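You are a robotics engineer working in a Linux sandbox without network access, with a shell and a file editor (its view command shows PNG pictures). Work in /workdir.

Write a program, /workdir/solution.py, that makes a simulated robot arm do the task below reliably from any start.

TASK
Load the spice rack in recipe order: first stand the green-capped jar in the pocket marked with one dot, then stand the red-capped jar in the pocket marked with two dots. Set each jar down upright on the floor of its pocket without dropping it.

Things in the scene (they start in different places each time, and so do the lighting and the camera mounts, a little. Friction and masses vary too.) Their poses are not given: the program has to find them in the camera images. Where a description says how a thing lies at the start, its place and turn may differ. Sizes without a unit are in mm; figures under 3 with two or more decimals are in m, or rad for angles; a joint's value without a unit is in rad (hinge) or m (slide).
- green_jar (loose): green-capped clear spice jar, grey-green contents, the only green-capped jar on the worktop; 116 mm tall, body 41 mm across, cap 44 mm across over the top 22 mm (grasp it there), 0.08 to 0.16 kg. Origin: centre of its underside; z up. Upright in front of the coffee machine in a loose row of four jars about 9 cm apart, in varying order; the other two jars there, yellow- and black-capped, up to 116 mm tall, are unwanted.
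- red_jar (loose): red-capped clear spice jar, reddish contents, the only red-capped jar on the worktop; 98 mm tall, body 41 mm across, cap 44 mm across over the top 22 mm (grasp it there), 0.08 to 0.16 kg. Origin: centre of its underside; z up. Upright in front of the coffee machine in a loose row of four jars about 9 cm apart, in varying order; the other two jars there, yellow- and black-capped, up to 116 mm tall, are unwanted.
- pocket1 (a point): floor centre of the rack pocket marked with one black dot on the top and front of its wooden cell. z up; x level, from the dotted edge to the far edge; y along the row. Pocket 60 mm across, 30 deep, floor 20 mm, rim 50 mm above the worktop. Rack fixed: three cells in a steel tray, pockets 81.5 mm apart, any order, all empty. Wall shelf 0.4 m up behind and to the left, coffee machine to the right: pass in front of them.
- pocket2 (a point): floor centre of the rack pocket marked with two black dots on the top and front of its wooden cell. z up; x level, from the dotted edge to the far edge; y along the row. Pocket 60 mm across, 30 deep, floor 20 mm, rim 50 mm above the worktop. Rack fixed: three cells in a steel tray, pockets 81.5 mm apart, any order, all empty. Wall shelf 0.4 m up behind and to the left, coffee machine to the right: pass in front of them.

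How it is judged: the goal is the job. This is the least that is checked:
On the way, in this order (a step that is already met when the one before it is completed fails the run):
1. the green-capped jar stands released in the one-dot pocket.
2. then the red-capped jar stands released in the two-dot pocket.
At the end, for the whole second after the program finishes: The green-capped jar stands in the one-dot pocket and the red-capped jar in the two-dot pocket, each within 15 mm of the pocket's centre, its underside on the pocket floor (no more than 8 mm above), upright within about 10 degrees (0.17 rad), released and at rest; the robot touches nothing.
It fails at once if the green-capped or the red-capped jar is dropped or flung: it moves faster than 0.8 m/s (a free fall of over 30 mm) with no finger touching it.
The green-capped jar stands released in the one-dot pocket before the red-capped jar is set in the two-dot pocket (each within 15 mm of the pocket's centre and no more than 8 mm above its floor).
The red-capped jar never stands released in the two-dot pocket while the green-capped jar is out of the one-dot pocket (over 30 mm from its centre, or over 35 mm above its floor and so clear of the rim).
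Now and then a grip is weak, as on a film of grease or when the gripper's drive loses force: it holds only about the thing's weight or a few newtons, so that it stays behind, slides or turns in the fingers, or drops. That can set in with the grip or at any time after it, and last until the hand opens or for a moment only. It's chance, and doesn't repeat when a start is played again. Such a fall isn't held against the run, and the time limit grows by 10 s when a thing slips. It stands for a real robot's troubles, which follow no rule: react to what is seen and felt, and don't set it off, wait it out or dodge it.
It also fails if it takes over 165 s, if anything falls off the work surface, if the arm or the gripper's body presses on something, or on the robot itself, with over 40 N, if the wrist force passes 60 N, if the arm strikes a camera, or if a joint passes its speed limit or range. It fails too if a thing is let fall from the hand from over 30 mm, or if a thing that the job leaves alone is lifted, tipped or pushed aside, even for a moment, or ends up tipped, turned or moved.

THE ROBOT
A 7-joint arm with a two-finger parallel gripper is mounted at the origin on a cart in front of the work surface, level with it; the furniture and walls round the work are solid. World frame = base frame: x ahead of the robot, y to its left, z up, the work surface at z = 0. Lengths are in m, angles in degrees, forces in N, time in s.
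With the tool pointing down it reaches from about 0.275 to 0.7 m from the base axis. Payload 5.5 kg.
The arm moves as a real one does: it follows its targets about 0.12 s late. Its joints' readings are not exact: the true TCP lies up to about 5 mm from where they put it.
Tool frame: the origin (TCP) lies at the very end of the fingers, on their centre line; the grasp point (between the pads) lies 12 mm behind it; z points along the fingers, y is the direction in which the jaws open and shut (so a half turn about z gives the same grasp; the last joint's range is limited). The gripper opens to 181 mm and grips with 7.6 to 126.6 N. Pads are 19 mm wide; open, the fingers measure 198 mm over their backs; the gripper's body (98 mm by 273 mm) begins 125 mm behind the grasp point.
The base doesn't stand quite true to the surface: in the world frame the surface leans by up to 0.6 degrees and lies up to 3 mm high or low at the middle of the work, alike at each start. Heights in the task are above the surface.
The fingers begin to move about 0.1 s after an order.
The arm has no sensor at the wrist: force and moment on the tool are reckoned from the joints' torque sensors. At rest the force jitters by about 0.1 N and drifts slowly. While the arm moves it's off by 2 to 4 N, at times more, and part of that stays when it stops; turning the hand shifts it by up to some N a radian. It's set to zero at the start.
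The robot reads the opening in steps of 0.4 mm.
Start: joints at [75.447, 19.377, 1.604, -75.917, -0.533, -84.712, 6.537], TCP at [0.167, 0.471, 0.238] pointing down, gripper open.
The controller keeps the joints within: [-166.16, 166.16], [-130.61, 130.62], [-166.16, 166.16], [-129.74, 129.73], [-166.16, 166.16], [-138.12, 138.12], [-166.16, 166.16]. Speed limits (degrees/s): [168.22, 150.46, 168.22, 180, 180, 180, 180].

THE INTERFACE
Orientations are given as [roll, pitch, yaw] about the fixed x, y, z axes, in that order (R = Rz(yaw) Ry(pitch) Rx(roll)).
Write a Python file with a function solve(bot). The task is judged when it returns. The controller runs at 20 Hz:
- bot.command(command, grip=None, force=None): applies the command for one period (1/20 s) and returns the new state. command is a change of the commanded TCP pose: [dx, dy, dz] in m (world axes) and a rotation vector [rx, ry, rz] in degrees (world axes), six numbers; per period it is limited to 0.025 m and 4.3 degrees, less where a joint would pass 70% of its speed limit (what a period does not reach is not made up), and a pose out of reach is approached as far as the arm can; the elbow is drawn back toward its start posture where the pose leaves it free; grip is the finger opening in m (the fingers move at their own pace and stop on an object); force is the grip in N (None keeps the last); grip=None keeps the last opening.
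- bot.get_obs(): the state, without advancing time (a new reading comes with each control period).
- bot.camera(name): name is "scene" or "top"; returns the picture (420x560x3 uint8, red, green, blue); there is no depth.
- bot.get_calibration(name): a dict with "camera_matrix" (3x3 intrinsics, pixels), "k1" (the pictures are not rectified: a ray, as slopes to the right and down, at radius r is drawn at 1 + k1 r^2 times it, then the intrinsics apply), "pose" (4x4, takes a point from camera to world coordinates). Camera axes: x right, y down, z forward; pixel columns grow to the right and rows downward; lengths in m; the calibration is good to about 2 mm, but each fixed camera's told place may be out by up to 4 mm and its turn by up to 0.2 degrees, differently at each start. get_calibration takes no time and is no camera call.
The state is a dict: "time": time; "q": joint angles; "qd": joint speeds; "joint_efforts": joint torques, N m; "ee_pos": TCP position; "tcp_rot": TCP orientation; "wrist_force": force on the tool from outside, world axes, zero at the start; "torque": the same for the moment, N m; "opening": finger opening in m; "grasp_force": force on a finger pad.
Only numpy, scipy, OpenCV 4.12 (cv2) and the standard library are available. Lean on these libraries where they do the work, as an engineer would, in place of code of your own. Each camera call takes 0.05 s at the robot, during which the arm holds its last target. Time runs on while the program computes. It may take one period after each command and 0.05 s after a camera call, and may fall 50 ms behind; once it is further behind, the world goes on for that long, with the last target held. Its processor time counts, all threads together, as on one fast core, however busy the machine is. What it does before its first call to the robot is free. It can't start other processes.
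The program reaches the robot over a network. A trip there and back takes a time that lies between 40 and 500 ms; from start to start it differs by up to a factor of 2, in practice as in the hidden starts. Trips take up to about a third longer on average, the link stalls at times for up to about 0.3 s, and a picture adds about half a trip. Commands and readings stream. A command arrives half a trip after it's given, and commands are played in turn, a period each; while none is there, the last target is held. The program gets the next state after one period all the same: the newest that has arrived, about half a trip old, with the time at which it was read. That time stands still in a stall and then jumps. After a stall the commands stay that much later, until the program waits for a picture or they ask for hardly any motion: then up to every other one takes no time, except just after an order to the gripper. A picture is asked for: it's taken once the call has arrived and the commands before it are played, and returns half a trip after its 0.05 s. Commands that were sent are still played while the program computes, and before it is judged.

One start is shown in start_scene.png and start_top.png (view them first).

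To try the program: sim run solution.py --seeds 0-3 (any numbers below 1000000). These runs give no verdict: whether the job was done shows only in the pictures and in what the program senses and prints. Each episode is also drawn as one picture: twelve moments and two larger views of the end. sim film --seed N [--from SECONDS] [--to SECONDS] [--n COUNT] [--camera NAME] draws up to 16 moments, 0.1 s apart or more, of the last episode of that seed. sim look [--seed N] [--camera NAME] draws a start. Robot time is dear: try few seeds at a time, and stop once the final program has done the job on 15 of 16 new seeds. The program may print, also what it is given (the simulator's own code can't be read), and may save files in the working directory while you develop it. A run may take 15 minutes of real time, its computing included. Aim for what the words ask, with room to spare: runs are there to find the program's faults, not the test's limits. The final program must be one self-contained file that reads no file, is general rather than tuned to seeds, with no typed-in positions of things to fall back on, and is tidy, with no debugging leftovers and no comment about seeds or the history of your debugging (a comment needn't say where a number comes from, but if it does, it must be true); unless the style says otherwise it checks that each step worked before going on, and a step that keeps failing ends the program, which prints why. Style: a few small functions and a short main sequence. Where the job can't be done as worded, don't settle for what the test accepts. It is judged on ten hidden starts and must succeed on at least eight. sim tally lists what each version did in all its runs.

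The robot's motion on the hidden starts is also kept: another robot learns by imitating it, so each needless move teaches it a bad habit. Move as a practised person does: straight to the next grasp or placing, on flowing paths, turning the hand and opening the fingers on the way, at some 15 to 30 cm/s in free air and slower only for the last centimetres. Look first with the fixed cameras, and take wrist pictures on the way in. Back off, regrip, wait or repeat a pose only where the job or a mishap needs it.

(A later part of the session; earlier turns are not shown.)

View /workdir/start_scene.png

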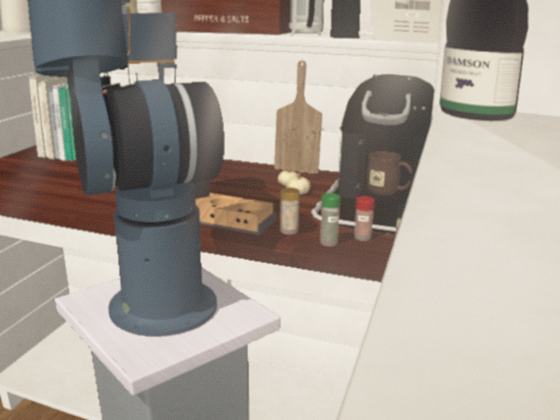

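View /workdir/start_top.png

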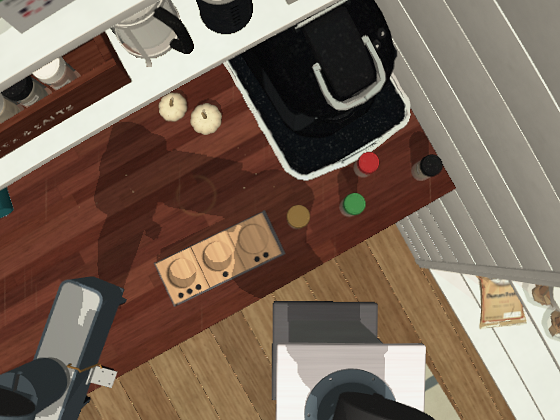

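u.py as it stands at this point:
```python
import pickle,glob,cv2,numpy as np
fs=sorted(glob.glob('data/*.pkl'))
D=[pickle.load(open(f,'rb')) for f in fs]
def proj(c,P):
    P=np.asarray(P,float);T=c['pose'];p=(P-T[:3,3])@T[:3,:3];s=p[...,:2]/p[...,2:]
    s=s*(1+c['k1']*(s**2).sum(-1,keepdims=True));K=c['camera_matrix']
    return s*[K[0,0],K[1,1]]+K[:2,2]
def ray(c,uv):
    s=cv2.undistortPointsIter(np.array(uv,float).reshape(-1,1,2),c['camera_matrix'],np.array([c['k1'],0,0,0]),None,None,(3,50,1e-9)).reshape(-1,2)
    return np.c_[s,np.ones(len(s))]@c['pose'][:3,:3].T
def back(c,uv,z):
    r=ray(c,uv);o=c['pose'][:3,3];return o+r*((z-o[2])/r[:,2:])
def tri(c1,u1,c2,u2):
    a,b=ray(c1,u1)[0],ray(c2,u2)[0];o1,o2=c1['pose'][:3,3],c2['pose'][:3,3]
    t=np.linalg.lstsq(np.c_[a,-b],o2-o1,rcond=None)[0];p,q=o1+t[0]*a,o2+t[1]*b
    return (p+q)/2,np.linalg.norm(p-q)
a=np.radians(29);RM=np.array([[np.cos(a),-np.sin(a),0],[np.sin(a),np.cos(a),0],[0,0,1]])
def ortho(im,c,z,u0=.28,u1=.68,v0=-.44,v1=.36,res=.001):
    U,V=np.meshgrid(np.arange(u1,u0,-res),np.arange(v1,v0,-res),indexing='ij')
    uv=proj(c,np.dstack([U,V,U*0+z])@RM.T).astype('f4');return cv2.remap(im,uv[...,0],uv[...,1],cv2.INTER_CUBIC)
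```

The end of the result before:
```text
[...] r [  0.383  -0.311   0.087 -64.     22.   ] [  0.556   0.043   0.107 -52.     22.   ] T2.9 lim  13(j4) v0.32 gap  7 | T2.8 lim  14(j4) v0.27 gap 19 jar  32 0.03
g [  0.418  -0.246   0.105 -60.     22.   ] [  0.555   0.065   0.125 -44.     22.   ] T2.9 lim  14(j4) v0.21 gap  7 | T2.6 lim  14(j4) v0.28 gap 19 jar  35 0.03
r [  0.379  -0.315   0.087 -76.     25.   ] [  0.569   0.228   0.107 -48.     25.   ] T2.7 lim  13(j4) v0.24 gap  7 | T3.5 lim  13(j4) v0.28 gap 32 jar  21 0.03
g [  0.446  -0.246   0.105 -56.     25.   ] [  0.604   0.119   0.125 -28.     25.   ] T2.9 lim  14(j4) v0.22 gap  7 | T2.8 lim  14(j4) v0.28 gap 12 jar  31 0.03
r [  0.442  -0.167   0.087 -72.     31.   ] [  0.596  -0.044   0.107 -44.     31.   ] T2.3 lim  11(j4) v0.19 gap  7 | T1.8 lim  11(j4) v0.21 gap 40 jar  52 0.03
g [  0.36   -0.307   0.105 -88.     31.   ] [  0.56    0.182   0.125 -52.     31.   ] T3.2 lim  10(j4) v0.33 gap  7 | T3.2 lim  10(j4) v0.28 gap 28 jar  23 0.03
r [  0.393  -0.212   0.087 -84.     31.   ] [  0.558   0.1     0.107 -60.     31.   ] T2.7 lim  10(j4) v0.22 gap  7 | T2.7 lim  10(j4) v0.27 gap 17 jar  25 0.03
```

```bash
cd /workdir; mkdir -p logs; cat > wrap.txt <<'E'

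_solve=solve
def solve(bot):
    import pickle,time
    name='/workdir/logs/%d.pkl'%time.time_ns();print(name)
    log=[];pics=[]
    class W:
        def __getattr__(s,n):return getattr(bot,n)
        def command(s,c,grip=None,force=None):
            o=bot.command(c,grip=grip,force=force);log.append((o,np.array(c),grip));return o
        def camera(s,n):
            im=bot.camera(n);pics.append((len(log),n,im,bot.get_calibration(n)));return im
    try:_solve(W())
    finally:pickle.dump((log,pics),open(name,'wb'))
E
cat > go.sh <<'E'
cat solution.py wrap.txt > dev.py; sim run dev.py --seeds $1
E
sh go.sh 0-3
```

```text
seed 0: ran (23.63 s, 0.15 s of it while the program computed)
  peaks (forces smoothed over 0.04 s; joint_speed as a share of its limit): {'wrist_N': 35.81, 'joint_speed': 0.41}
  printed:
    /workdir/logs/1799221855286562248.pkl
    green [ 4.54e-01 -4.10e-02  1.05e-01 -6.00e+01  3.10e+01] [  0.549   0.139   0.125 -56.     31.   ] open 0.04331 track [ 0.0011  0.0006  0.0012 -0.0373  0.0687]
     at grasp [-0.2 -0.2]
     at hover [ 0.  -6.1] 0.04331 [ 0.0002 -0.0013  0.0015 -0.1429  0.0832]
     at release [1.5 4.8]
    red [ 3.59e-01 -2.42e-01  8.70e-02 -1.00e+02  2.20e+01] [  0.557   0.22    0.107 -48.     22.   ] open 0.043665 track [ 0.0007 -0.0008  0.0004  0.051   0.1934]
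     at grasp None
     at hover [ 5.3 -0.2] 0.043665 [0.0011 0.0004 0.0015 0.05   0.1637]
     at release [-3.3 -4.7]
seed 1: ran (20.92 s, 0.15 s of it while the program computed)
  peaks (forces smoothed over 0.04 s; joint_speed as a share of its limit): {'wrist_N': 30.33, 'joint_speed': 0.32}
  printed:
    /workdir/logs/1799221855289195690.pkl
    green [  0.408  -0.211   0.105 -80.     31.   ] [  0.536   0.202   0.125 -64.     31.   ] open 0.043665 track [0.001  0.0003 0.001  0.0041 0.0718]
     at grasp [-1.3 -0.4]
     at hover [ 0.2 -1.7] 0.043665 [ 0.0002  0.0003  0.0011 -0.0605  0.0579]
     at release [ 2.7 -3.1]
    red [ 4.23e-01 -6.50e-02  8.70e-02 -7.20e+01  3.10e+01] [ 5.60e-01  4.10e-02  1.07e-01 -5.60e+01  3.10e+01] open 0.043665 track [ 0.001   0.0003  0.0012 -0.0518  0.0653]
     at grasp [ 0.2 -0.4]
     at hover [-1.2 -3.9] 0.043665 [ 1.000e-04 -1.100e-03  8.000e-04 -1.526e-01  5.420e-02]
     at release [ 18.3 -22.6]
seed 2: ran (20.96 s, 0.16 s of it while the program computed)
  peaks (forces smoothed over 0.04 s; joint_speed as a share of its limit): {'wrist_N': 35.22, 'joint_speed': 0.48}
  printed:
    /workdir/logs/1799221855283736866.pkl
    green [  0.452  -0.294   0.105 -36.     25.   ] [  0.492   0.084   0.125 -48.     25.   ] open 0.043665 track [ 1.500e-03 -2.000e-04  1.100e-03 -1.172e-01  2.141e-01]
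     at grasp [ 3.4 -7.9]
     at hover [ 0.1 -6.1] 0.043665 [-0.0017  0.0008 -0.0009  0.078  -0.0685]
     at release [-3.8 15.7]
    red [  0.576  -0.085   0.087 -52.     31.   ] [ 4.87e-01  2.00e-03  1.07e-01 -8.00e+01  3.10e+01] open 0.04331 track [ 0.0014 -0.      0.0018  0.0814  0.2186]
     at grasp [ 0.7 -0.2]
     at hover [1.4 1.5] 0.04331 [-0.0008  0.0007 -0.0007 -0.0099 -0.0308]
     at release [-0.5  0.7]
seed 3: ran (24.71 s, 0.15 s of it while the program computed)
  peaks (forces smoothed over 0.04 s; joint_speed as a share of its limit): {'wrist_N': 33.34, 'joint_speed': 0.34}
  printed:
    /workdir/logs/1799221855283697776.pkl
    green [  0.446  -0.257   0.105 -44.     22.   ] [  0.494   0.073   0.125 -52.     22.   ] open 0.043665 track [ 1.300e-03  2.000e-04  1.000e-03 -2.808e-01  1.407e-01]
     at grasp [  1.2 -11.8]
     at hover [-1.9 -4.5] 0.043665 [ 0.0005  0.0009  0.0011 -0.0389  0.0124]
     at release [-0.9 -5. ]
    red [ 3.57e-01 -3.10e-01  8.70e-02 -9.20e+01  3.10e+01] [  0.49    0.155   0.107 -64.     31.   ] open 0.04331 track [ 0.0002 -0.0009  0.0013 -0.1339  0.1193]
     at grasp [-4.7 -5.1]
     at hover [-3.5  1. ] 0.04331 [ 0.0009  0.0006  0.0011 -0.0458  0.0797]
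     at release [-2.6 -0.1]
seed 0 drawn, picture: /workdir/pics/film_20_0.png
seed 1 drawn, picture: /workdir/pics/film_20_1.png
seed 2 drawn, picture: /workdir/pics/film_20_2.png
seed 3 drawn, picture: /workdir/pics/film_20_3.png
4 run
```

```bash
cd /workdir; cat > lg.py <<'E'
from u import *
import sys,solution as S
np.set_printoptions(precision=1,suppress=True,linewidth=170)
def L(k):return pickle.load(open(glob.glob(f'logs/*{k}*')[0],'rb'))
def z(o):
    a=S.Arm.__new__(S.Arm);a.state=o;return a.measured()
E
python3 - <<'E'
from lg import *
rows=[]
for k in('6562248','9195690','3736866','3697776'):
    log,pics=L(k);row=[]
    for i,n,im,c in pics[1:]:
        p=z(log[i-1][0]);uv=proj(c,RM@p[:3]).astype(int)
        row.append(cv2.resize(cv2.getRectSubPix(im,(70,70),tuple(map(float,uv))),None,fx=4,fy=4,interpolation=cv2.INTER_CUBIC))
    rows.append(np.hstack(row))
    if k in('6562248','9195690'):
      for j in(2,5):
        print(k,j)
        for o,c,g in log[pics[j][0]:pics[j+1][0]+1]:print('%.2f'%o['time'],(z(o)[:3]*1e3),o['wrist_force'],'%.1f %.1f'%(o['opening']*1e3,o['grasp_force']),'%.1f'%(c[2]*1e3),g)
cv2.imwrite('pics/a.png',np.vstack(rows)[...,::-1])
E
```

View /workdir/pics/a.png

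View /workdir/pics/film_20_1.png

```text
6562248 2
6.99 [549.6 137.9 168.4] [ 4.1 -9.3  2.8] 43.3 15.0 -0.1 None
7.04 [549.6 138.  168.2] [ 4.1 -9.6  2.7] 43.3 15.0 -0.4 None
7.09 [549.6 138.  167.9] [ 3.9 -9.3  2.7] 43.3 15.0 -0.9 None
7.14 [549.6 138.  167.7] [ 3.9 -9.2  2.9] 43.3 15.0 -1.7 None
7.19 [549.6 138.1 167.6] [ 4.1 -9.2  2.9] 43.3 15.0 -2.6 None
7.24 [549.7 138.  167.5] [ 4.3 -9.1  2.7] 43.3 15.0 -3.5 None
7.29 [549.7 138.1 167.5] [ 4.2 -9.2  2.7] 43.3 15.0 -4.2 None
7.34 [549.7 138.1 167.5] [ 4.2 -9.4  2.7] 43.3 15.0 -4.7 None
7.39 [549.7 138.1 167.5] [ 4.3 -9.3  2.8] 43.3 15.0 -4.7 None
7.44 [549.7 138.2 167.5] [ 4.3 -9.5  2.6] 43.3 15.0 -4.4 None
7.49 [549.7 138.2 167.5] [ 4.4 -9.4  2.7] 43.3 15.0 -3.8 None
7.54 [549.7 138.3 167.5] [ 4.6 -9.2  2.6] 43.3 15.0 -3.1 None
7.59 [549.7 138.7 167.5] [ 4.8 -9.2  2.8] 43.3 15.0 -2.3 None
7.63 [549.7 139.1 167.3] [ 5.  -9.1  2.7] 43.3 15.0 -1.7 None
7.69 [549.7 140.  166.5] [ 5.4 -9.3  2.9] 43.3 15.0 -1.2 None
7.73 [549.9 140.9 165.5] [ 5.5 -9.   2.4] 43.3 15.0 -1.0 None
7.79 [550.4 142.7 163.3] [ 5.9 -8.9  2.7] 43.3 15.0 -1.0 None
7.84 [551.1 144.9 160.6] [  5.7 -10.    3.6] 43.3 15.0 -1.0 None
7.89 [552.1 147.5 157.3] [ 6.3 -9.1  4.2] 43.3 15.0 -0.9 None
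7.93 [552.4 149.1 153.6] [  6.7 -10.5   3.4] 43.3 15.0 -0.7 None
7.99 [551.2 149.7 147.2] [  5.2 -11.4   3.3] 43.3 15.0 -0.5 None
8.04 [549.8 149.8 141.6] [ 6.4 -9.4  2.8] 43.3 15.0 -0.3 None
8.09 [548.6 149.8 136.6] [ 6.  -9.2  2.7] 43.3 15.0 -0.2 None
8.14 [547.9 149.9 132.7] [ 4.9 -9.2  2.2] 43.3 15.0 -0.1 None
8.19 [548.  149.3 130.3] [  5.5 -10.    2.4] 43.3 15.0 -0.0 None
8.23 [548.3 148.5 128.9] [  4.7 -10.5   3.3] 43.3 15.0 0.0 None
8.29 [548.8 147.4 127.8] [  4.6 -10.6   3.9] 43.3 15.0 0.0 None
8.34 [549.1 146.8 127.1] [  4.5 -10.9   4.5] 43.3 15.0 0.0 None
8.39 [549.4 146.3 126.5] [  2.4 -11.8  14.5] 43.3 15.0 0.0 None
8.44 [549.9 145.7 126.5] [  0.4 -11.1  24.3] 43.3 15.0 0.0 None
8.49 [550.4 145.3 126.5] [ -0.1 -11.7  32.2] 43.3 15.0 0.0 None
8.53 [550.7 145.3 126.3] [ -0.5 -11.2  35.1] 43.3 15.0 0.0 None
8.59 [551.  145.2 126.1] [ -1.  -11.   37.6] 43.3 15.0 0.0 None
8.64 [551.1 145.2 125.8] [ -1.4 -11.3  38.9] 43.3 15.0 0.0 None
8.68 [551.1 145.2 125.6] [ -1.1 -11.4  38.6] 43.3 15.0 0.0 None
8.74 [551.2 145.2 125.5] [ -0.8 -10.8  37.7] 43.3 15.0 0.0 None
8.78 [551.2 145.1 125.4] [ -1.  -11.4  39.7] 43.3 15.0 0.0 None
8.84 [551.2 145.  125.5] [ -1.  -11.3  38.8] 43.3 15.0 0.0 0.072
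8.89 [551.3 145.  125.5] [ -1.  -11.3  37.8] 43.3 15.0 0.0 0.072
8.94 [551.3 145.  125.5] [ -1.  -11.4  37.5] 43.3 15.0 0.0 0.072
8.99 [551.3 144.9 125.5] [ -1.  -11.5  37.5] 43.3 15.0 0.0 0.072
9.04 [551.3 144.9 125.5] [ -1.2 -11.5  37.3] 43.3 15.0 0.0 0.072
9.09 [551.4 144.9 125.5] [ -1.3 -11.5  37.2] 43.3 15.0 0.0 0.072
10.01 [549.8 145.2 122.6] [  4.6 -12.3   5.1] 72.1 0.0 0.1 0.072
6562248 5
18.25 [557.8 220.5 150.2] [ 5.8 -8.9  1.5] 43.7 15.0 -0.1 None
18.30 [557.6 220.6 150.1] [ 6.4 -9.   1.6] 43.7 15.0 -0.4 None
18.35 [557.6 220.7 150.1] [ 6.1 -9.3  1.4] 43.7 15.0 -0.9 None
18.40 [557.5 220.7 150. ] [ 6.3 -9.4  1.5] 43.7 15.0 -1.8 None
18.45 [557.4 220.7 149.9] [ 5.9 -9.3  1.7] 43.7 15.0 -2.7 None
18.49 [557.4 220.5 150. ] [ 6.4 -9.3  1.9] 43.7 15.0 -3.6 None
18.55 [557.5 220.2 150. ] [ 6.4 -9.4  2.2] 43.7 15.0 -4.3 None
18.60 [557.4 220.1 149.9] [ 6.4 -9.6  2.1] 43.7 15.0 -4.7 None
18.65 [557.4 220.1 149.7] [ 6.1 -9.2  1.9] 43.7 15.0 -4.7 None
18.70 [557.3 220.  149.5] [ 6.1 -9.3  1.8] 43.7 15.0 -4.4 None
18.75 [557.2 220.  149.4] [ 5.9 -9.3  1.6] 43.7 15.0 -3.8 None
18.80 [557.1 220.1 149.2] [ 5.8 -8.9  1.7] 43.7 15.0 -3.0 None
18.85 [557.  220.2 149.1] [ 6.  -9.5  1.7] 43.7 15.0 -2.3 None
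18.90 [557.1 220.5 149. ] [ 6.7 -9.6  2.1] 43.7 15.0 -1.6 None
18.94 [556.9 220.5 148.5] [ 7.  -9.8  2.1] 43.7 15.0 -1.2 None
19.00 [556.2 220.5 146.9] [  6.5 -10.3   2.2] 43.7 15.0 -1.0 None
19.05 [555.3 220.5 144.6] [  7.6 -10.4   2.1] 43.7 15.0 -1.0 None
19.10 [554.3 220.6 141.4] [ 6.9 -9.4  2.8] 43.7 15.0 -0.9 None
19.15 [553.3 220.6 137.5] [ 6.7 -9.5  2. ] 43.7 15.0 -0.8 None
19.20 [552.5 220.6 133. ] [ 5.4 -8.2  2.1] 43.7 15.0 -0.7 None
19.25 [551.9 220.6 128.3] [ 6.2 -8.3  2. ] 43.7 15.0 -0.5 None
19.30 [551.5 220.5 123.6] [ 5.1 -8.9  0.7] 43.7 15.0 -0.3 None
19.35 [551.3 220.4 119.3] [ 4.5 -9.9 -0.1] 43.7 15.0 -0.2 None
19.40 [551.2 220.2 115.7] [  4.8 -10.1   0. ] 43.7 15.0 -0.1 None
19.45 [551.3 220.1 113.1] [ 5.9 -9.5  0.6] 43.7 15.0 -0.0 None
19.50 [551.5 220.  111.2] [ 6.1 -9.1  1. ] 43.7 15.0 0.0 None
19.55 [551.7 220.1 110. ] [ 6.7 -8.6  1.7] 43.7 15.0 0.0 None
19.60 [551.8 220.3 109.1] [ 7.  -8.2  1.9] 43.7 15.0 0.0 None
19.65 [552.1 220.2 108.8] [  1.3 -10.1  29.7] 43.7 15.0 0.0 None
19.70 [552.5 220.  108.8] [  1.5 -10.4  27.6] 43.7 15.0 0.0 None
19.75 [553.2 220.1 108.7] [  0.8 -11.   32.4] 43.7 15.0 0.0 None
19.80 [553.6 220.  108.6] [  0.2 -12.   35.6] 43.7 15.0 0.0 None
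19.85 [553.7 220.  108.2] [ -0.4 -11.2  37.3] 43.7 15.0 0.0 None
19.90 [553.7 220.  107.9] [ -0.3 -11.1  37.7] 43.7 15.0 0.0 None
19.95 [553.6 220.  107.6] [ -0.9 -11.2  37.9] 43.3 15.0 0.0 None
19.99 [553.6 220.  107.3] [ -0.5 -10.5  37.9] 43.3 15.0 0.0 None
20.05 [553.5 220.  107.1] [ 0.4 -9.1 36.2] 43.3 15.0 0.0 None
20.09 [553.4 220.  107. ] [-0.4 -9.5 38.5] 43.3 15.0 0.0 0.072
20.14 [553.3 219.9 106.9] [ 0.5 -7.8 37.8] 43.3 15.0 0.0 0.072
20.20 [553.2 219.9 106.8] [ 0.4 -7.3 39.7] 43.3 15.0 0.0 0.072
20.25 [553.1 219.9 106.6] [ 0.5 -7.8 37.7] 43.3 15.0 0.0 0.072
20.30 [553.  219.9 106.5] [ 1.9 -6.3 36.9] 43.3 15.0 0.0 0.072
20.35 [552.9 219.9 106.4] [ 1.8 -6.4 36.5] 43.3 15.0 0.0 0.072
21.22 [551.4 220.1 103.8] [ 6.  -8.9  3.9] 72.1 0.0 0.3 None
9195690 2
7.78 [535.9 202.5 168.2] [-9.7  4.2 -2.9] 43.7 15.0 -0.1 None
7.83 [535.9 202.6 168.2] [-9.8  4.2 -2.9] 43.7 15.0 -0.4 None
7.88 [535.9 202.6 168.2] [-9.7  4.2 -3.1] 43.7 15.0 -1.1 None
7.92 [535.9 202.6 168.1] [-9.8  4.  -3.1] 43.7 15.0 -2.0 None
7.97 [536.  202.5 168.2] [-9.5  3.9 -2.9] 43.7 15.0 -3.0 None
8.03 [536.  202.4 168.2] [-9.5  3.9 -2.9] 43.7 15.0 -3.9 None
8.07 [536.1 202.4 168.3] [-9.6  4.1 -2.4] 43.7 15.0 -4.5 None
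8.12 [536.1 202.3 168.1] [-9.5  4.  -2.5] 43.7 15.0 -4.8 None
8.18 [536.1 202.3 167.9] [-9.3  4.1 -2.4] 43.7 15.0 -4.7 None
8.22 [536.1 202.3 167.7] [-9.4  4.3 -2.6] 43.7 15.0 -4.2 None
8.28 [536.3 202.3 167.4] [-10.    3.8  -2.3] 43.7 15.0 -3.6 None
8.32 [536.8 202.6 166.8] [-9.5  3.5 -2. ] 43.7 15.0 -2.8 None
8.38 [537.6 203.4 165.7] [-9.4  3.1 -1.2] 43.7 15.0 -2.0 None
8.43 [538.3 204.8 163.7] [-10.6   3.6  -2.9] 43.7 15.0 -1.5 None
8.47 [539.3 206.6 161. ] [-10.1   5.   -1.5] 43.7 15.0 -1.1 None
8.53 [539.5 207.4 156.9] [-9.8  5.6 -2.3] 43.7 15.0 -1.0 None
8.57 [538.8 207.1 151.7] [-10.    4.2  -3.3] 43.7 15.0 -1.0 None
8.62 [537.7 206.2 146.2] [-10.6   5.5  -2.9] 43.7 15.0 -0.9 None
8.68 [536.8 205.4 141.1] [-10.4   3.6  -3.8] 43.7 15.0 -0.8 None
8.72 [536.2 204.8 136.8] [-10.2   4.4  -4.5] 43.7 15.0 -0.6 None
8.78 [536.  204.5 133.5] [-9.7  5.3 -4.3] 43.7 15.0 -0.4 None
8.82 [535.9 204.3 131.1] [-10.6   4.6  -3.5] 43.7 15.0 -0.3 None
8.88 [535.8 204.3 129.4] [-10.5   4.8  -2.8] 43.7 15.0 -0.1 None
8.93 [535.9 204.4 128.2] [-10.5   4.7  -2.8] 43.7 15.0 -0.0 None
8.97 [535.9 204.5 127.3] [-10.8   5.1  -3.3] 43.7 15.0 -0.0 None
9.03 [536.1 204.4 126.7] [-10.5   5.8  11.2] 43.7 15.0 0.0 None
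9.07 [536.4 204.2 126.5] [-12.1   6.4  18.5] 43.7 15.0 0.0 None
9.12 [536.8 204.1 126.4] [-14.    4.6  22. ] 43.7 15.0 0.0 None
9.17 [537.1 204.  126.4] [-14.3   4.9  24.8] 43.7 15.0 0.0 None
9.22 [537.4 203.8 126.2] [-13.8   4.2  25.4] 43.7 15.0 0.0 None
9.28 [537.5 203.7 126.1] [-15.3   5.   26. ] 43.7 15.0 0.0 None
9.32 [537.7 203.7 126. ] [-14.2   5.1  25.4] 43.7 15.0 0.0 None
9.38 [537.6 203.7 125.7] [-14.8   5.4  26.1] 43.7 15.0 0.0 None
9.43 [537.6 203.7 125.6] [-14.7   5.7  27.5] 43.7 15.0 0.0 None
9.47 [537.6 203.6 125.6] [-13.2   5.8  25.6] 43.7 15.0 0.0 None
9.53 [537.5 203.6 125.6] [-13.7   6.4  25.9] 43.7 15.0 0.0 None
9.57 [537.5 203.6 125.5] [-13.7   7.   27.5] 43.7 15.0 0.0 None
9.62 [537.4 203.5 125.4] [-13.2   7.8  27.8] 43.7 15.0 0.0 0.072
9.68 [537.4 203.5 125.3] [-12.8   7.9  27.1] 43.7 15.0 0.0 0.072
9.72 [537.4 203.4 125.3] [-12.8   8.6  27.9] 43.7 15.0 0.0 0.072
9.78 [537.3 203.4 125.2] [-12.6   8.9  27.9] 43.7 15.0 0.0 0.072
9.82 [537.3 203.2 125.2] [-12.5   8.8  27.8] 43.7 15.0 0.0 0.072
9.88 [537.2 203.1 125.1] [-12.7   8.9  28.1] 43.7 15.0 0.0 0.072
10.56 [534.7 203.1 121.9] [-9.1  4.1 -1.5] 72.1 0.0 0.1 0.072
9195690 5
15.93 [560.1  40.1 149.9] [-11.1   3.4  -4.3] 43.7 15.0 -0.1 None
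15.97 [560.2  40.1 149.9] [-11.2   3.1  -4.2] 43.7 15.0 -0.4 None
16.02 [560.2  40.2 149.9] [-11.3   3.   -4. ] 43.7 15.0 -1.0 None
16.07 [560.3  40.2 149.9] [-11.3   2.9  -4. ] 43.7 15.0 -1.8 None
16.12 [560.3  40.2 149.9] [-11.2   2.9  -4. ] 43.7 15.0 -2.8 None
16.18 [560.4  40.3 149.9] [-11.3   2.8  -3.9] 43.7 15.0 -3.7 None
16.23 [560.3  40.2 149.8] [-11.4   2.8  -3.8] 43.7 15.0 -4.4 None
16.27 [560.3  40.2 149.6] [-11.3   3.1  -3.9] 43.7 15.0 -4.8 None
16.32 [560.3  40.5 149.5] [-11.1   3.2  -3.9] 43.7 15.0 -4.7 None
16.38 [560.2  40.8 149.3] [-11.4   1.9  -3.5] 43.7 15.0 -4.3 None
16.43 [560.5  41.5 148.9] [-10.8   2.1  -3.1] 43.7 15.0 -3.7 None
16.48 [560.8  42.5 148.2] [-11.2   2.5  -3.4] 43.7 15.0 -2.9 None
16.52 [561.4  43.8 146.8] [-10.7   3.1  -2.7] 43.7 15.0 -2.2 None
16.57 [562.4  45.6 144.8] [-10.7   3.   -2.3] 43.7 15.0 -1.6 None
16.62 [564.   47.8 142.2] [-10.7   3.7  -1.6] 43.7 15.0 -1.2 None
16.68 [565.4  50.  138.6] [-15.1   5.8   6.3] 43.7 15.0 -1.0 None
16.73 [565.9  49.7 134.9] [-13.7  -0.4  24.8] 43.7 15.0 -1.0 None
16.77 [565.6  48.7 130.5] [-12.   -2.3  22.7] 43.7 14.7 -0.9 None
16.82 [565.1  47.7 126.1] [-13.3  -3.8  21.9] 43.3 14.6 -0.8 None
16.88 [564.5  47.  121.9] [-12.5  -4.   20.6] 43.0 14.7 -0.7 None
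16.93 [564.5  46.8 118.5] [-11.5  -2.3  21.8] 42.2 15.1 -0.5 None
16.98 [564.5  47.3 115.5] [-11.7  -0.9  -3.8] 40.5 15.5 -0.3 None
17.02 [564.4  47.4 113.4] [-8.8 -6.  17.8] 40.5 14.8 -0.1 None
17.07 [564.6  48.2 111.6] [-9.7  2.8 -0.8] 39.8 7.3 -0.0 None
17.12 [564.7  49.3 109.6] [-10.1   4.   -2.8] 37.3 14.5 -0.0 None
17.18 [564.2  49.2 108.4] [-9.9  4.5 -2.4] 37.3 14.5 0.0 None
17.23 [563.6  48.5 107.4] [-10.2   5.2  -2.7] 37.3 14.5 0.0 None
17.27 [563.1  47.6 106.7] [-10.1   4.1  -2.1] 37.3 14.5 0.0 None
17.32 [562.8  46.8 106.1] [-9.8  4.  -3. ] 37.3 14.5 0.0 None
17.38 [562.6  46.3 105.7] [-9.3  3.9 -3.4] 37.3 14.5 0.0 None
17.43 [562.5  45.9 105.3] [-9.4  3.9 -3.1] 37.3 14.5 0.0 None
17.48 [562.4  45.7 105.1] [-9.4  4.1 -2.9] 37.3 14.5 0.0 None
17.52 [562.5  45.6 105.1] [-9.4  3.8 -3. ] 37.3 14.5 0.0 None
17.57 [562.5  45.4 105.1] [-9.5  4.1 -3. ] 37.3 14.5 0.0 None
17.62 [562.5  45.3 105.2] [-9.6  4.2 -2.9] 37.3 14.5 0.0 None
17.68 [562.4  45.2 105.2] [-9.5  4.2 -2.9] 37.3 14.5 0.0 None
17.73 [562.1  45.2 105. ] [-9.5  4.7 -3.2] 37.3 14.5 0.0 None
17.77 [561.9  45.2 104.8] [-9.6  4.9 -3. ] 37.3 14.5 0.0 0.072
17.82 [561.8  45.1 104.7] [-9.5  5.1 -2.8] 37.3 14.5 0.0 0.072
17.88 [561.6  45.1 104.6] [-9.3  4.9 -2.7] 37.3 14.5 0.0 0.072
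17.93 [561.5  45.  104.5] [-9.5  4.9 -2.7] 37.3 14.5 0.0 0.072
17.98 [561.3  45.  104.4] [-9.7  4.9 -2.7] 37.3 14.5 0.0 0.072
18.02 [561.2  44.9 104.3] [-9.8  4.9 -2.8] 37.3 14.5 0.0 0.072
18.66 [560.4  44.4 103.8] [-9.8  4.1 -1.5] 72.1 0.0 0.3 None
```

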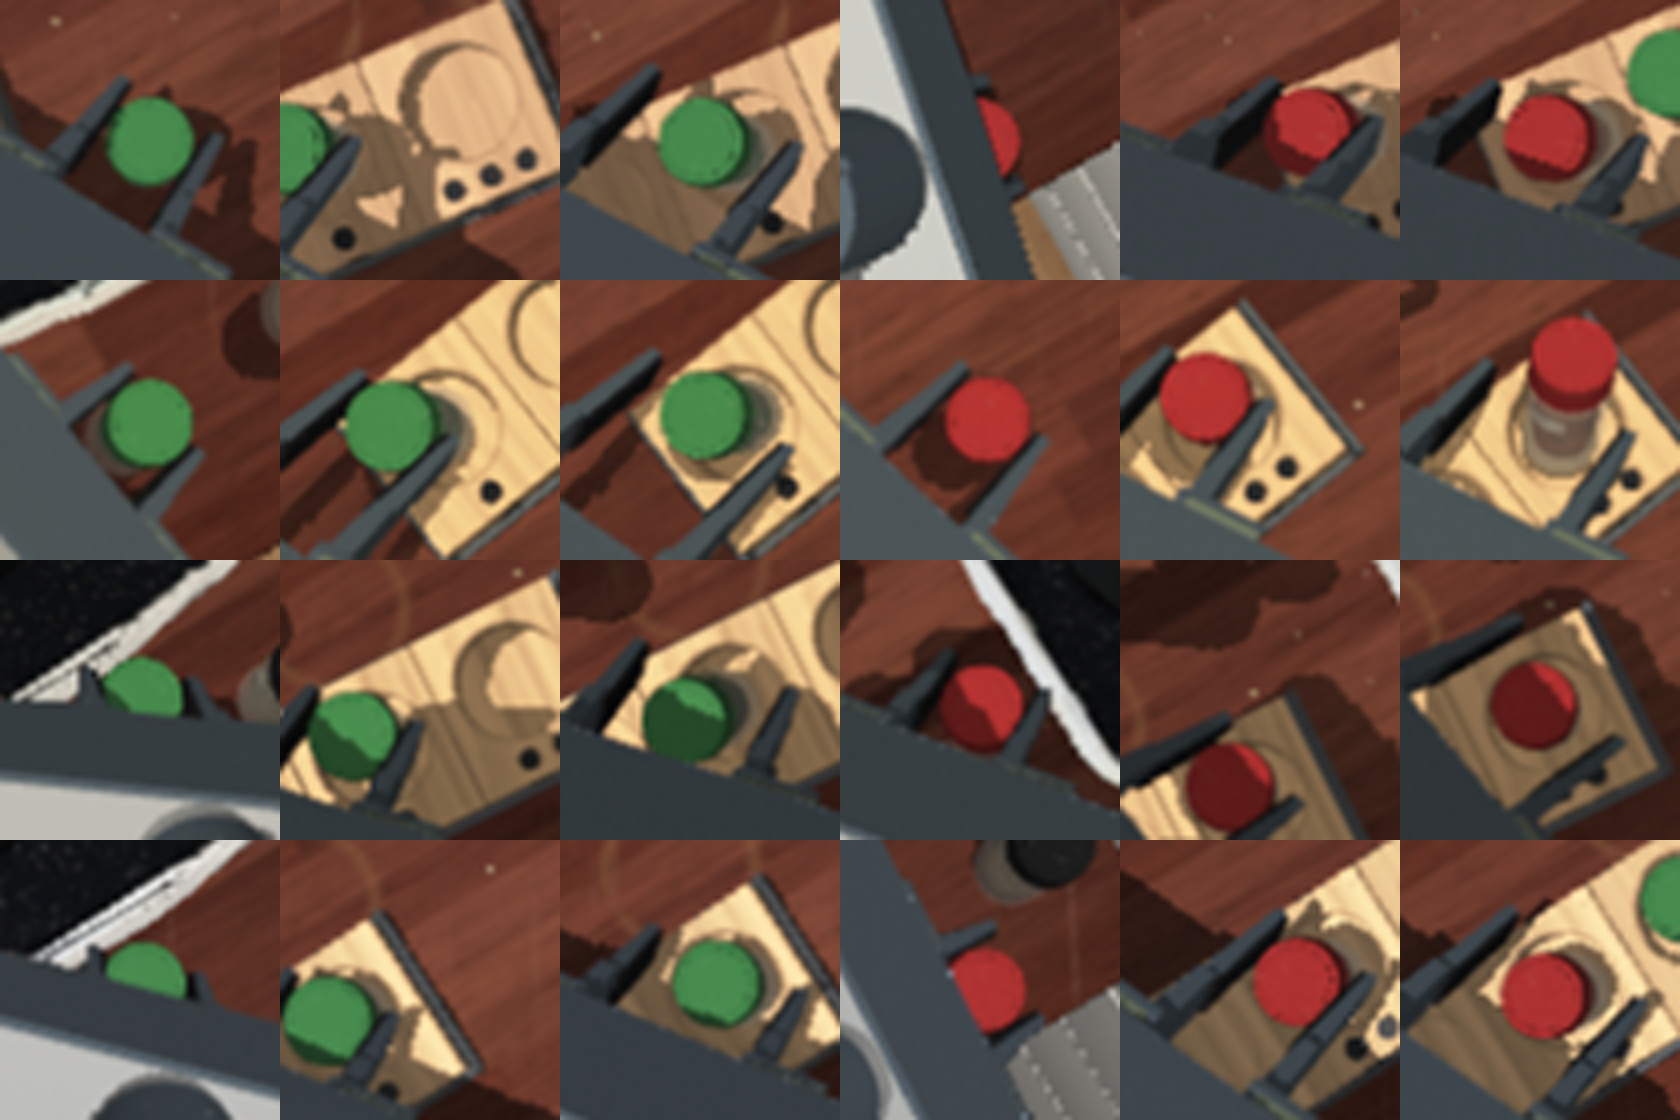

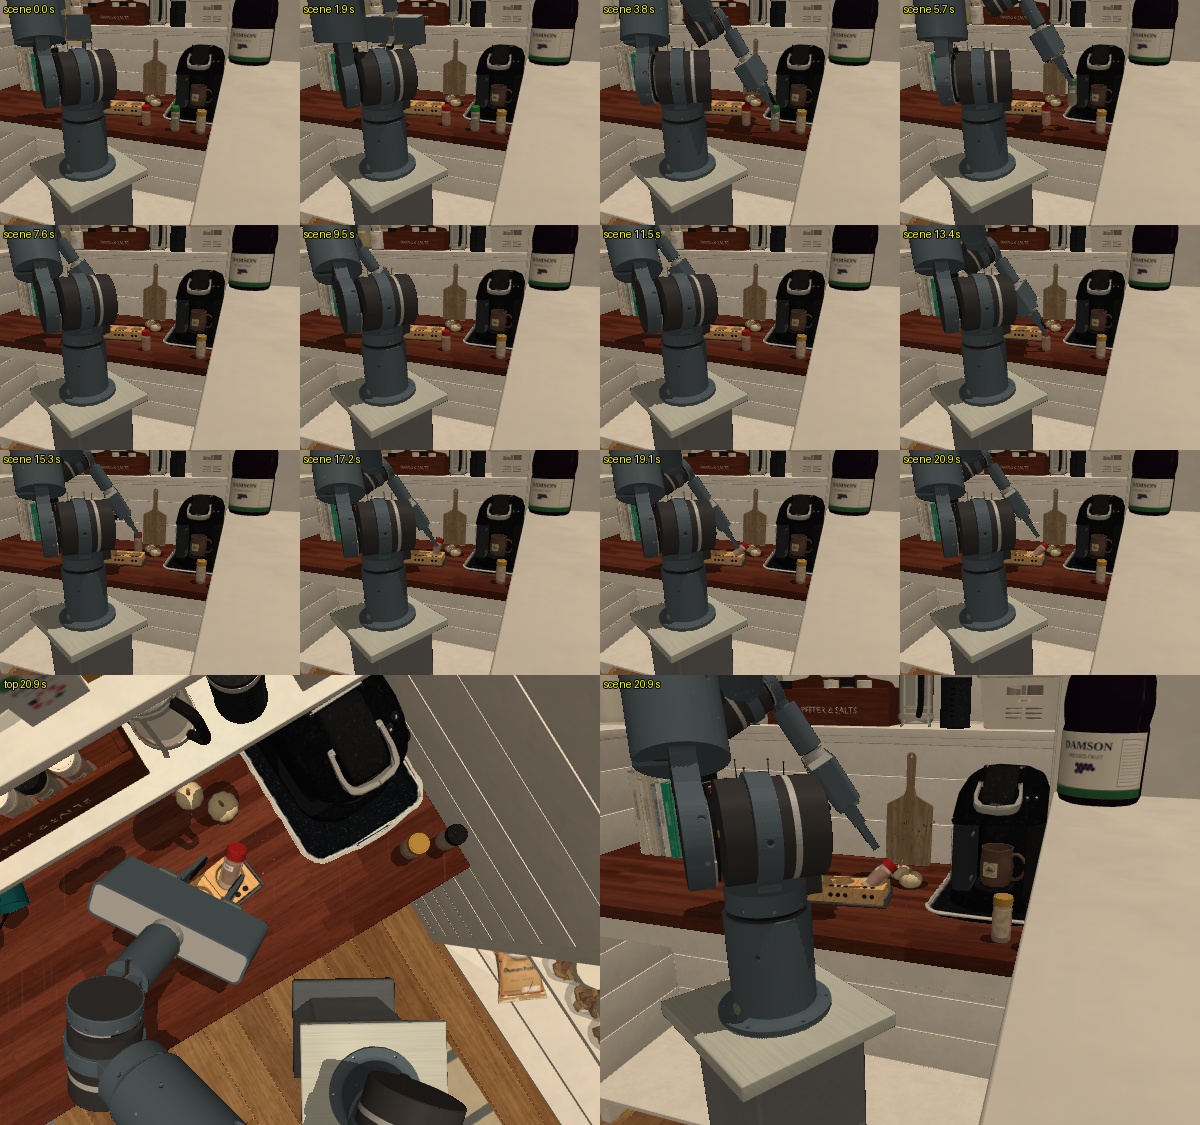

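```bash
cd /workdir; python3 - <<'E'
from lg import *
rows=[]
for k in('6562248','9195690','3736866','3697776'):
    log,pics=L(k);row=[];pk=S.find_pockets(pics[0][2:])
    for j,(i,n,im,c) in enumerate(pics[1:]):
        p=z(log[min(i,len(log)-1)][0]);col='green' if j<3 else 'red'
        zz=p[2] if j%3!=2 else S.HEIGHT[col]+.009
        o=ortho(im,c,zz,p[0]-.05,p[0]+.05,p[1]-.05,p[1]+.05,.1/280)[:280,:280].copy()
        cv2.circle(o,(140,140),62,(255,255,255),1)
        f=lambda q:(int(140-(q[1]-p[1])*2800),int(140-(q[0]-p[0])*2800))
        s=S.find_cap((im,c),col,zz,p)
        if s is not None:cv2.circle(o,f(s),3,(255,255,0),-1)
        if j%3:cv2.drawMarker(o,f(pk[1 if j<3 else 2]),(0,255,255))
        row.append(o)
        if k=='3736866':print(o[140,140],o[165,120],o[110,150])
    rows.append(np.hstack(row))
cv2.imwrite('pics/a.png',np.vstack(rows)[...,::-1])
log,pics=L('9195690')
for j in(1,5):
  i=pics[j][0]
  for o,c,g in log[i-28:i+1]:print('%.2f'%o['time'],(z(o)[:3]*1e3),o['wrist_force'],'%.1f %.1f'%(o['opening']*1e3,o['grasp_force']),RM.T@c[:3]*1e3,g)
E
```

View /workdir/pics/a.png

```text
[ 71 137  76] [54 61 64] [ 70 138  75]
[36 72 39] [35 71 39] [ 72 143  77]
[ 74 145  79] [36 73 39] [28 57 32]
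[255 255   0] [94 28 27] [181  51  50]
[94 27 26] [94 25 24] [94 26 25]
[95 28 25] [94 25 24] [92 25 24]
2.45 [396.    4.3 236.5] [-7.7  1.6 -2.2] 72.1 0.0 [  0.6 -13.3  -4.1] 0.072
2.50 [397.   -8.6 233. ] [-9.3  1.7 -2.2] 72.1 0.0 [  0.6 -13.3  -4.1] 0.072
2.55 [398.1 -21.4 229.4] [-8.1  1.9 -1. ] 72.1 0.0 [  0.6 -13.3  -4.1] 0.072
2.60 [399.1 -34.3 225.4] [-8.8  2.6 -2.4] 72.1 0.0 [  0.5 -13.2  -4.1] 0.072
2.65 [400.1 -47.2 221.3] [-8.8  2.  -1. ] 72.1 0.0 [  0.5 -12.8  -4.4] 0.072
2.70 [401.  -60.1 217. ] [-9.6  3.3 -1.7] 72.1 0.0 [  0.4 -11.7  -5.2] 0.072
2.74 [401.8 -70.9 213.5] [-9.6  2.6 -2.7] 72.1 0.0 [ 0.3 -9.8 -6.5] 0.072
2.80 [402.9 -86.  208.4] [-9.6  4.5 -2.4] 72.1 0.0 [ 0.3 -7.4 -7.9] 0.072
2.85 [403.8 -98.9 204.2] [-9.7  3.1 -1.3] 72.1 0.0 [ 0.2 -4.8 -8.9] 0.072
2.90 [ 404.7 -111.9  199.9] [-11.3   4.6  -2.2] 72.1 0.0 [ 0.1 -2.5 -9.1] 0.072
2.95 [ 405.  -125.   195.3] [-10.7   4.7  -0.5] 72.1 0.0 [ 0.  -1.  -8.5] 0.072
3.00 [ 403.9 -138.5  189.7] [-9.5  4.5 -2. ] 72.1 0.0 [ 0.  -0.2 -7.4] 0.072
3.05 [ 402.3 -152.   184. ] [-9.5  4.4 -2.2] 72.1 0.0 [ 0.   0.  -5.9] 0.072
3.10 [ 402.2 -164.7  179. ] [-11.3   5.   -2.6] 72.1 0.0 [ 0.   0.  -4.5] 0.072
3.15 [ 403.2 -176.4  173.9] [-8.9  6.3 -1.8] 72.1 0.0 [ 0.   0.  -3.4] 0.072
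3.20 [ 404.4 -186.7  167.9] [-8.7  5.  -0.6] 72.1 0.0 [ 0.   0.  -2.4] 0.072
3.25 [ 405.2 -195.1  160.7] [-7.4  5.6 -2.6] 72.1 0.0 [ 0.   0.  -1.4] 0.072
3.30 [ 406.7 -201.1  152.9] [-11.    4.   -2.7] 72.1 0.0 [ 0.   0.  -0.7] 0.072
3.35 [ 409.9 -204.6  145.5] [-9.4  6.3 -2.1] 72.1 0.0 [ 0.   0.  -0.2] 0.072
3.40 [ 411.4 -206.5  137.5] [-9.5  6.2 -1.3] 72.1 0.0 [ 0.  0. -0.] 0.072
3.45 [ 411.2 -207.5  129.7] [-9.4  6.7 -2.1] 72.1 0.0 [0. 0. 0.] 0.03
3.50 [ 410.5 -207.8  123. ] [-8.5  7.  -4.5] 72.1 0.0 [0. 0. 0.] 0.03
3.55 [ 410.1 -207.9  117.8] [-8.   8.  -4.2] 72.1 0.0 [0. 0. 0.] 0.03
3.60 [ 410.2 -207.9  113.9] [-8.1  7.5 -3.6] 72.1 0.0 [0. 0. 0.] 0.03
3.65 [ 410.1 -208.2  111. ] [-9.   6.9 -3.6] 72.1 0.0 [0. 0. 0.] 0.03
3.70 [ 409.9 -208.6  109. ] [-9.3  7.  -4.4] 72.1 0.0 [0. 0. 0.] 0.03
3.75 [ 409.5 -209.   107.7] [-9.1  7.5 -4.4] 72.1 0.0 [0. 0. 0.] 0.03
3.80 [ 409.2 -209.3  106.9] [-9.5  8.2 -4.6] 72.1 0.0 [0. 0. 0.] 0.03
4.44 [ 408.6 -210.6  106. ] [-9.8 10.   5.5] 43.7 15.0 [-0.  -0.   0.1] None
13.94 [424.3 -64.6  88.2] [-10.5   6.5  10.1] 43.7 15.0 [0.  0.  4.3] None
13.99 [424.3 -64.6  88.2] [-10.4   6.5  10.1] 43.7 15.0 [0.  0.  5.9] None
14.04 [424.3 -64.6  88.2] [-10.5   6.5  10.1] 43.7 15.0 [0.  0.  7.7] None
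14.09 [424.3 -64.6  88.2] [-10.5   6.5  10.1] 43.7 15.0 [0.1 0.  9.2] None
14.14 [424.3 -64.6  88.2] [-10.6   6.5  10.1] 43.7 15.0 [ 0.4  0.3 10.3] None
14.19 [424.3 -64.6  88.2] [-10.5   6.5  10.2] 43.7 15.0 [ 1.4  1.1 10.3] None
14.24 [424.3 -64.6  88.2] [-10.5   6.6  10.1] 43.7 15.0 [3.  2.3 9.3] None
14.29 [423.9 -65.   88.4] [-10.5   6.4  -3.6] 43.7 15.0 [5.1 3.9 7.3] None
14.34 [422.  -67.1  90.1] [-10.    5.6  -3.7] 43.7 15.0 [7.3 5.6 4.8] None
14.39 [419.6 -69.7  93.6] [-11.5   3.5  -4.9] 43.7 15.0 [9.2 7.1 2.5] None
14.44 [418.6 -70.9  99.2] [-11.3   5.1  -6. ] 43.7 15.0 [10.5  8.1  1. ] None
14.49 [419.1 -71.3 106.7] [-10.6   6.   -4.6] 43.7 15.0 [11.1  8.5  0.2] None
14.54 [419.8 -71.8 115.7] [-9.5  6.5 -4.5] 43.7 15.0 [11.2  8.7  0. ] None
14.59 [420.7 -72.2 125.8] [-9.3  6.7 -3.9] 43.7 15.0 [11.2  8.7 -0. ] None
14.64 [422.4 -71.8 136.1] [-10.2   4.7  -1.7] 43.7 15.0 [11.2  8.7  0. ] None
14.69 [425.8 -69.5 145.8] [-9.6  3.6 -1.9] 43.7 15.0 [11.2  8.7 -0. ] None
14.74 [431.2 -64.9 153.9] [-9.7  3.3 -1.6] 43.7 15.0 [11.   8.5 -0.2] None
14.79 [438.5 -58.6 159.9] [-10.    3.5  -1.8] 43.7 15.0 [10.3  8.  -0.8] None
14.84 [447.3 -51.2 164. ] [-10.1   5.5  -2.6] 43.7 15.0 [ 8.9  6.9 -1.7] None
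14.89 [456.9 -43.1 166.4] [-10.9   5.4  -2.3] 43.7 15.0 [ 6.9  5.3 -2.5] None
14.94 [466.4 -35.  167.2] [-11.    4.7  -2.1] 43.7 15.0 [ 4.6  3.6 -3.1] None
14.99 [475.8 -27.  167. ] [-9.1  2.6 -2.9] 43.7 15.0 [ 2.6  2.  -3. ] None
15.04 [485.4 -19.  166.4] [-11.1   4.   -4.3] 43.7 15.0 [ 1.1  0.8 -2.4] None
15.09 [495.7 -10.9 166.1] [-9.9  2.4 -2.3] 43.7 15.0 [ 0.3  0.2 -1.5] None
15.14 [506.5  -2.9 166. ] [-9.8  3.1 -2.6] 43.7 15.0 [ 0.   0.  -0.7] None
15.19 [517.    5.1 165.8] [-8.7  4.7 -3.5] 43.7 15.0 [ 0.   0.  -0.1] None
15.24 [526.8  12.5 165.3] [-9.1  4.7 -4.4] 43.7 15.0 [0. 0. 0.] None
15.28 [534.5  18.5 164.2] [-9.9  5.6 -3.2] 43.7 15.0 [0. 0. 0.] None
15.93 [560.1  40.1 149.9] [-11.1   3.4  -4.3] 43.7 15.0 [ 0.   0.  -0.1] None
```

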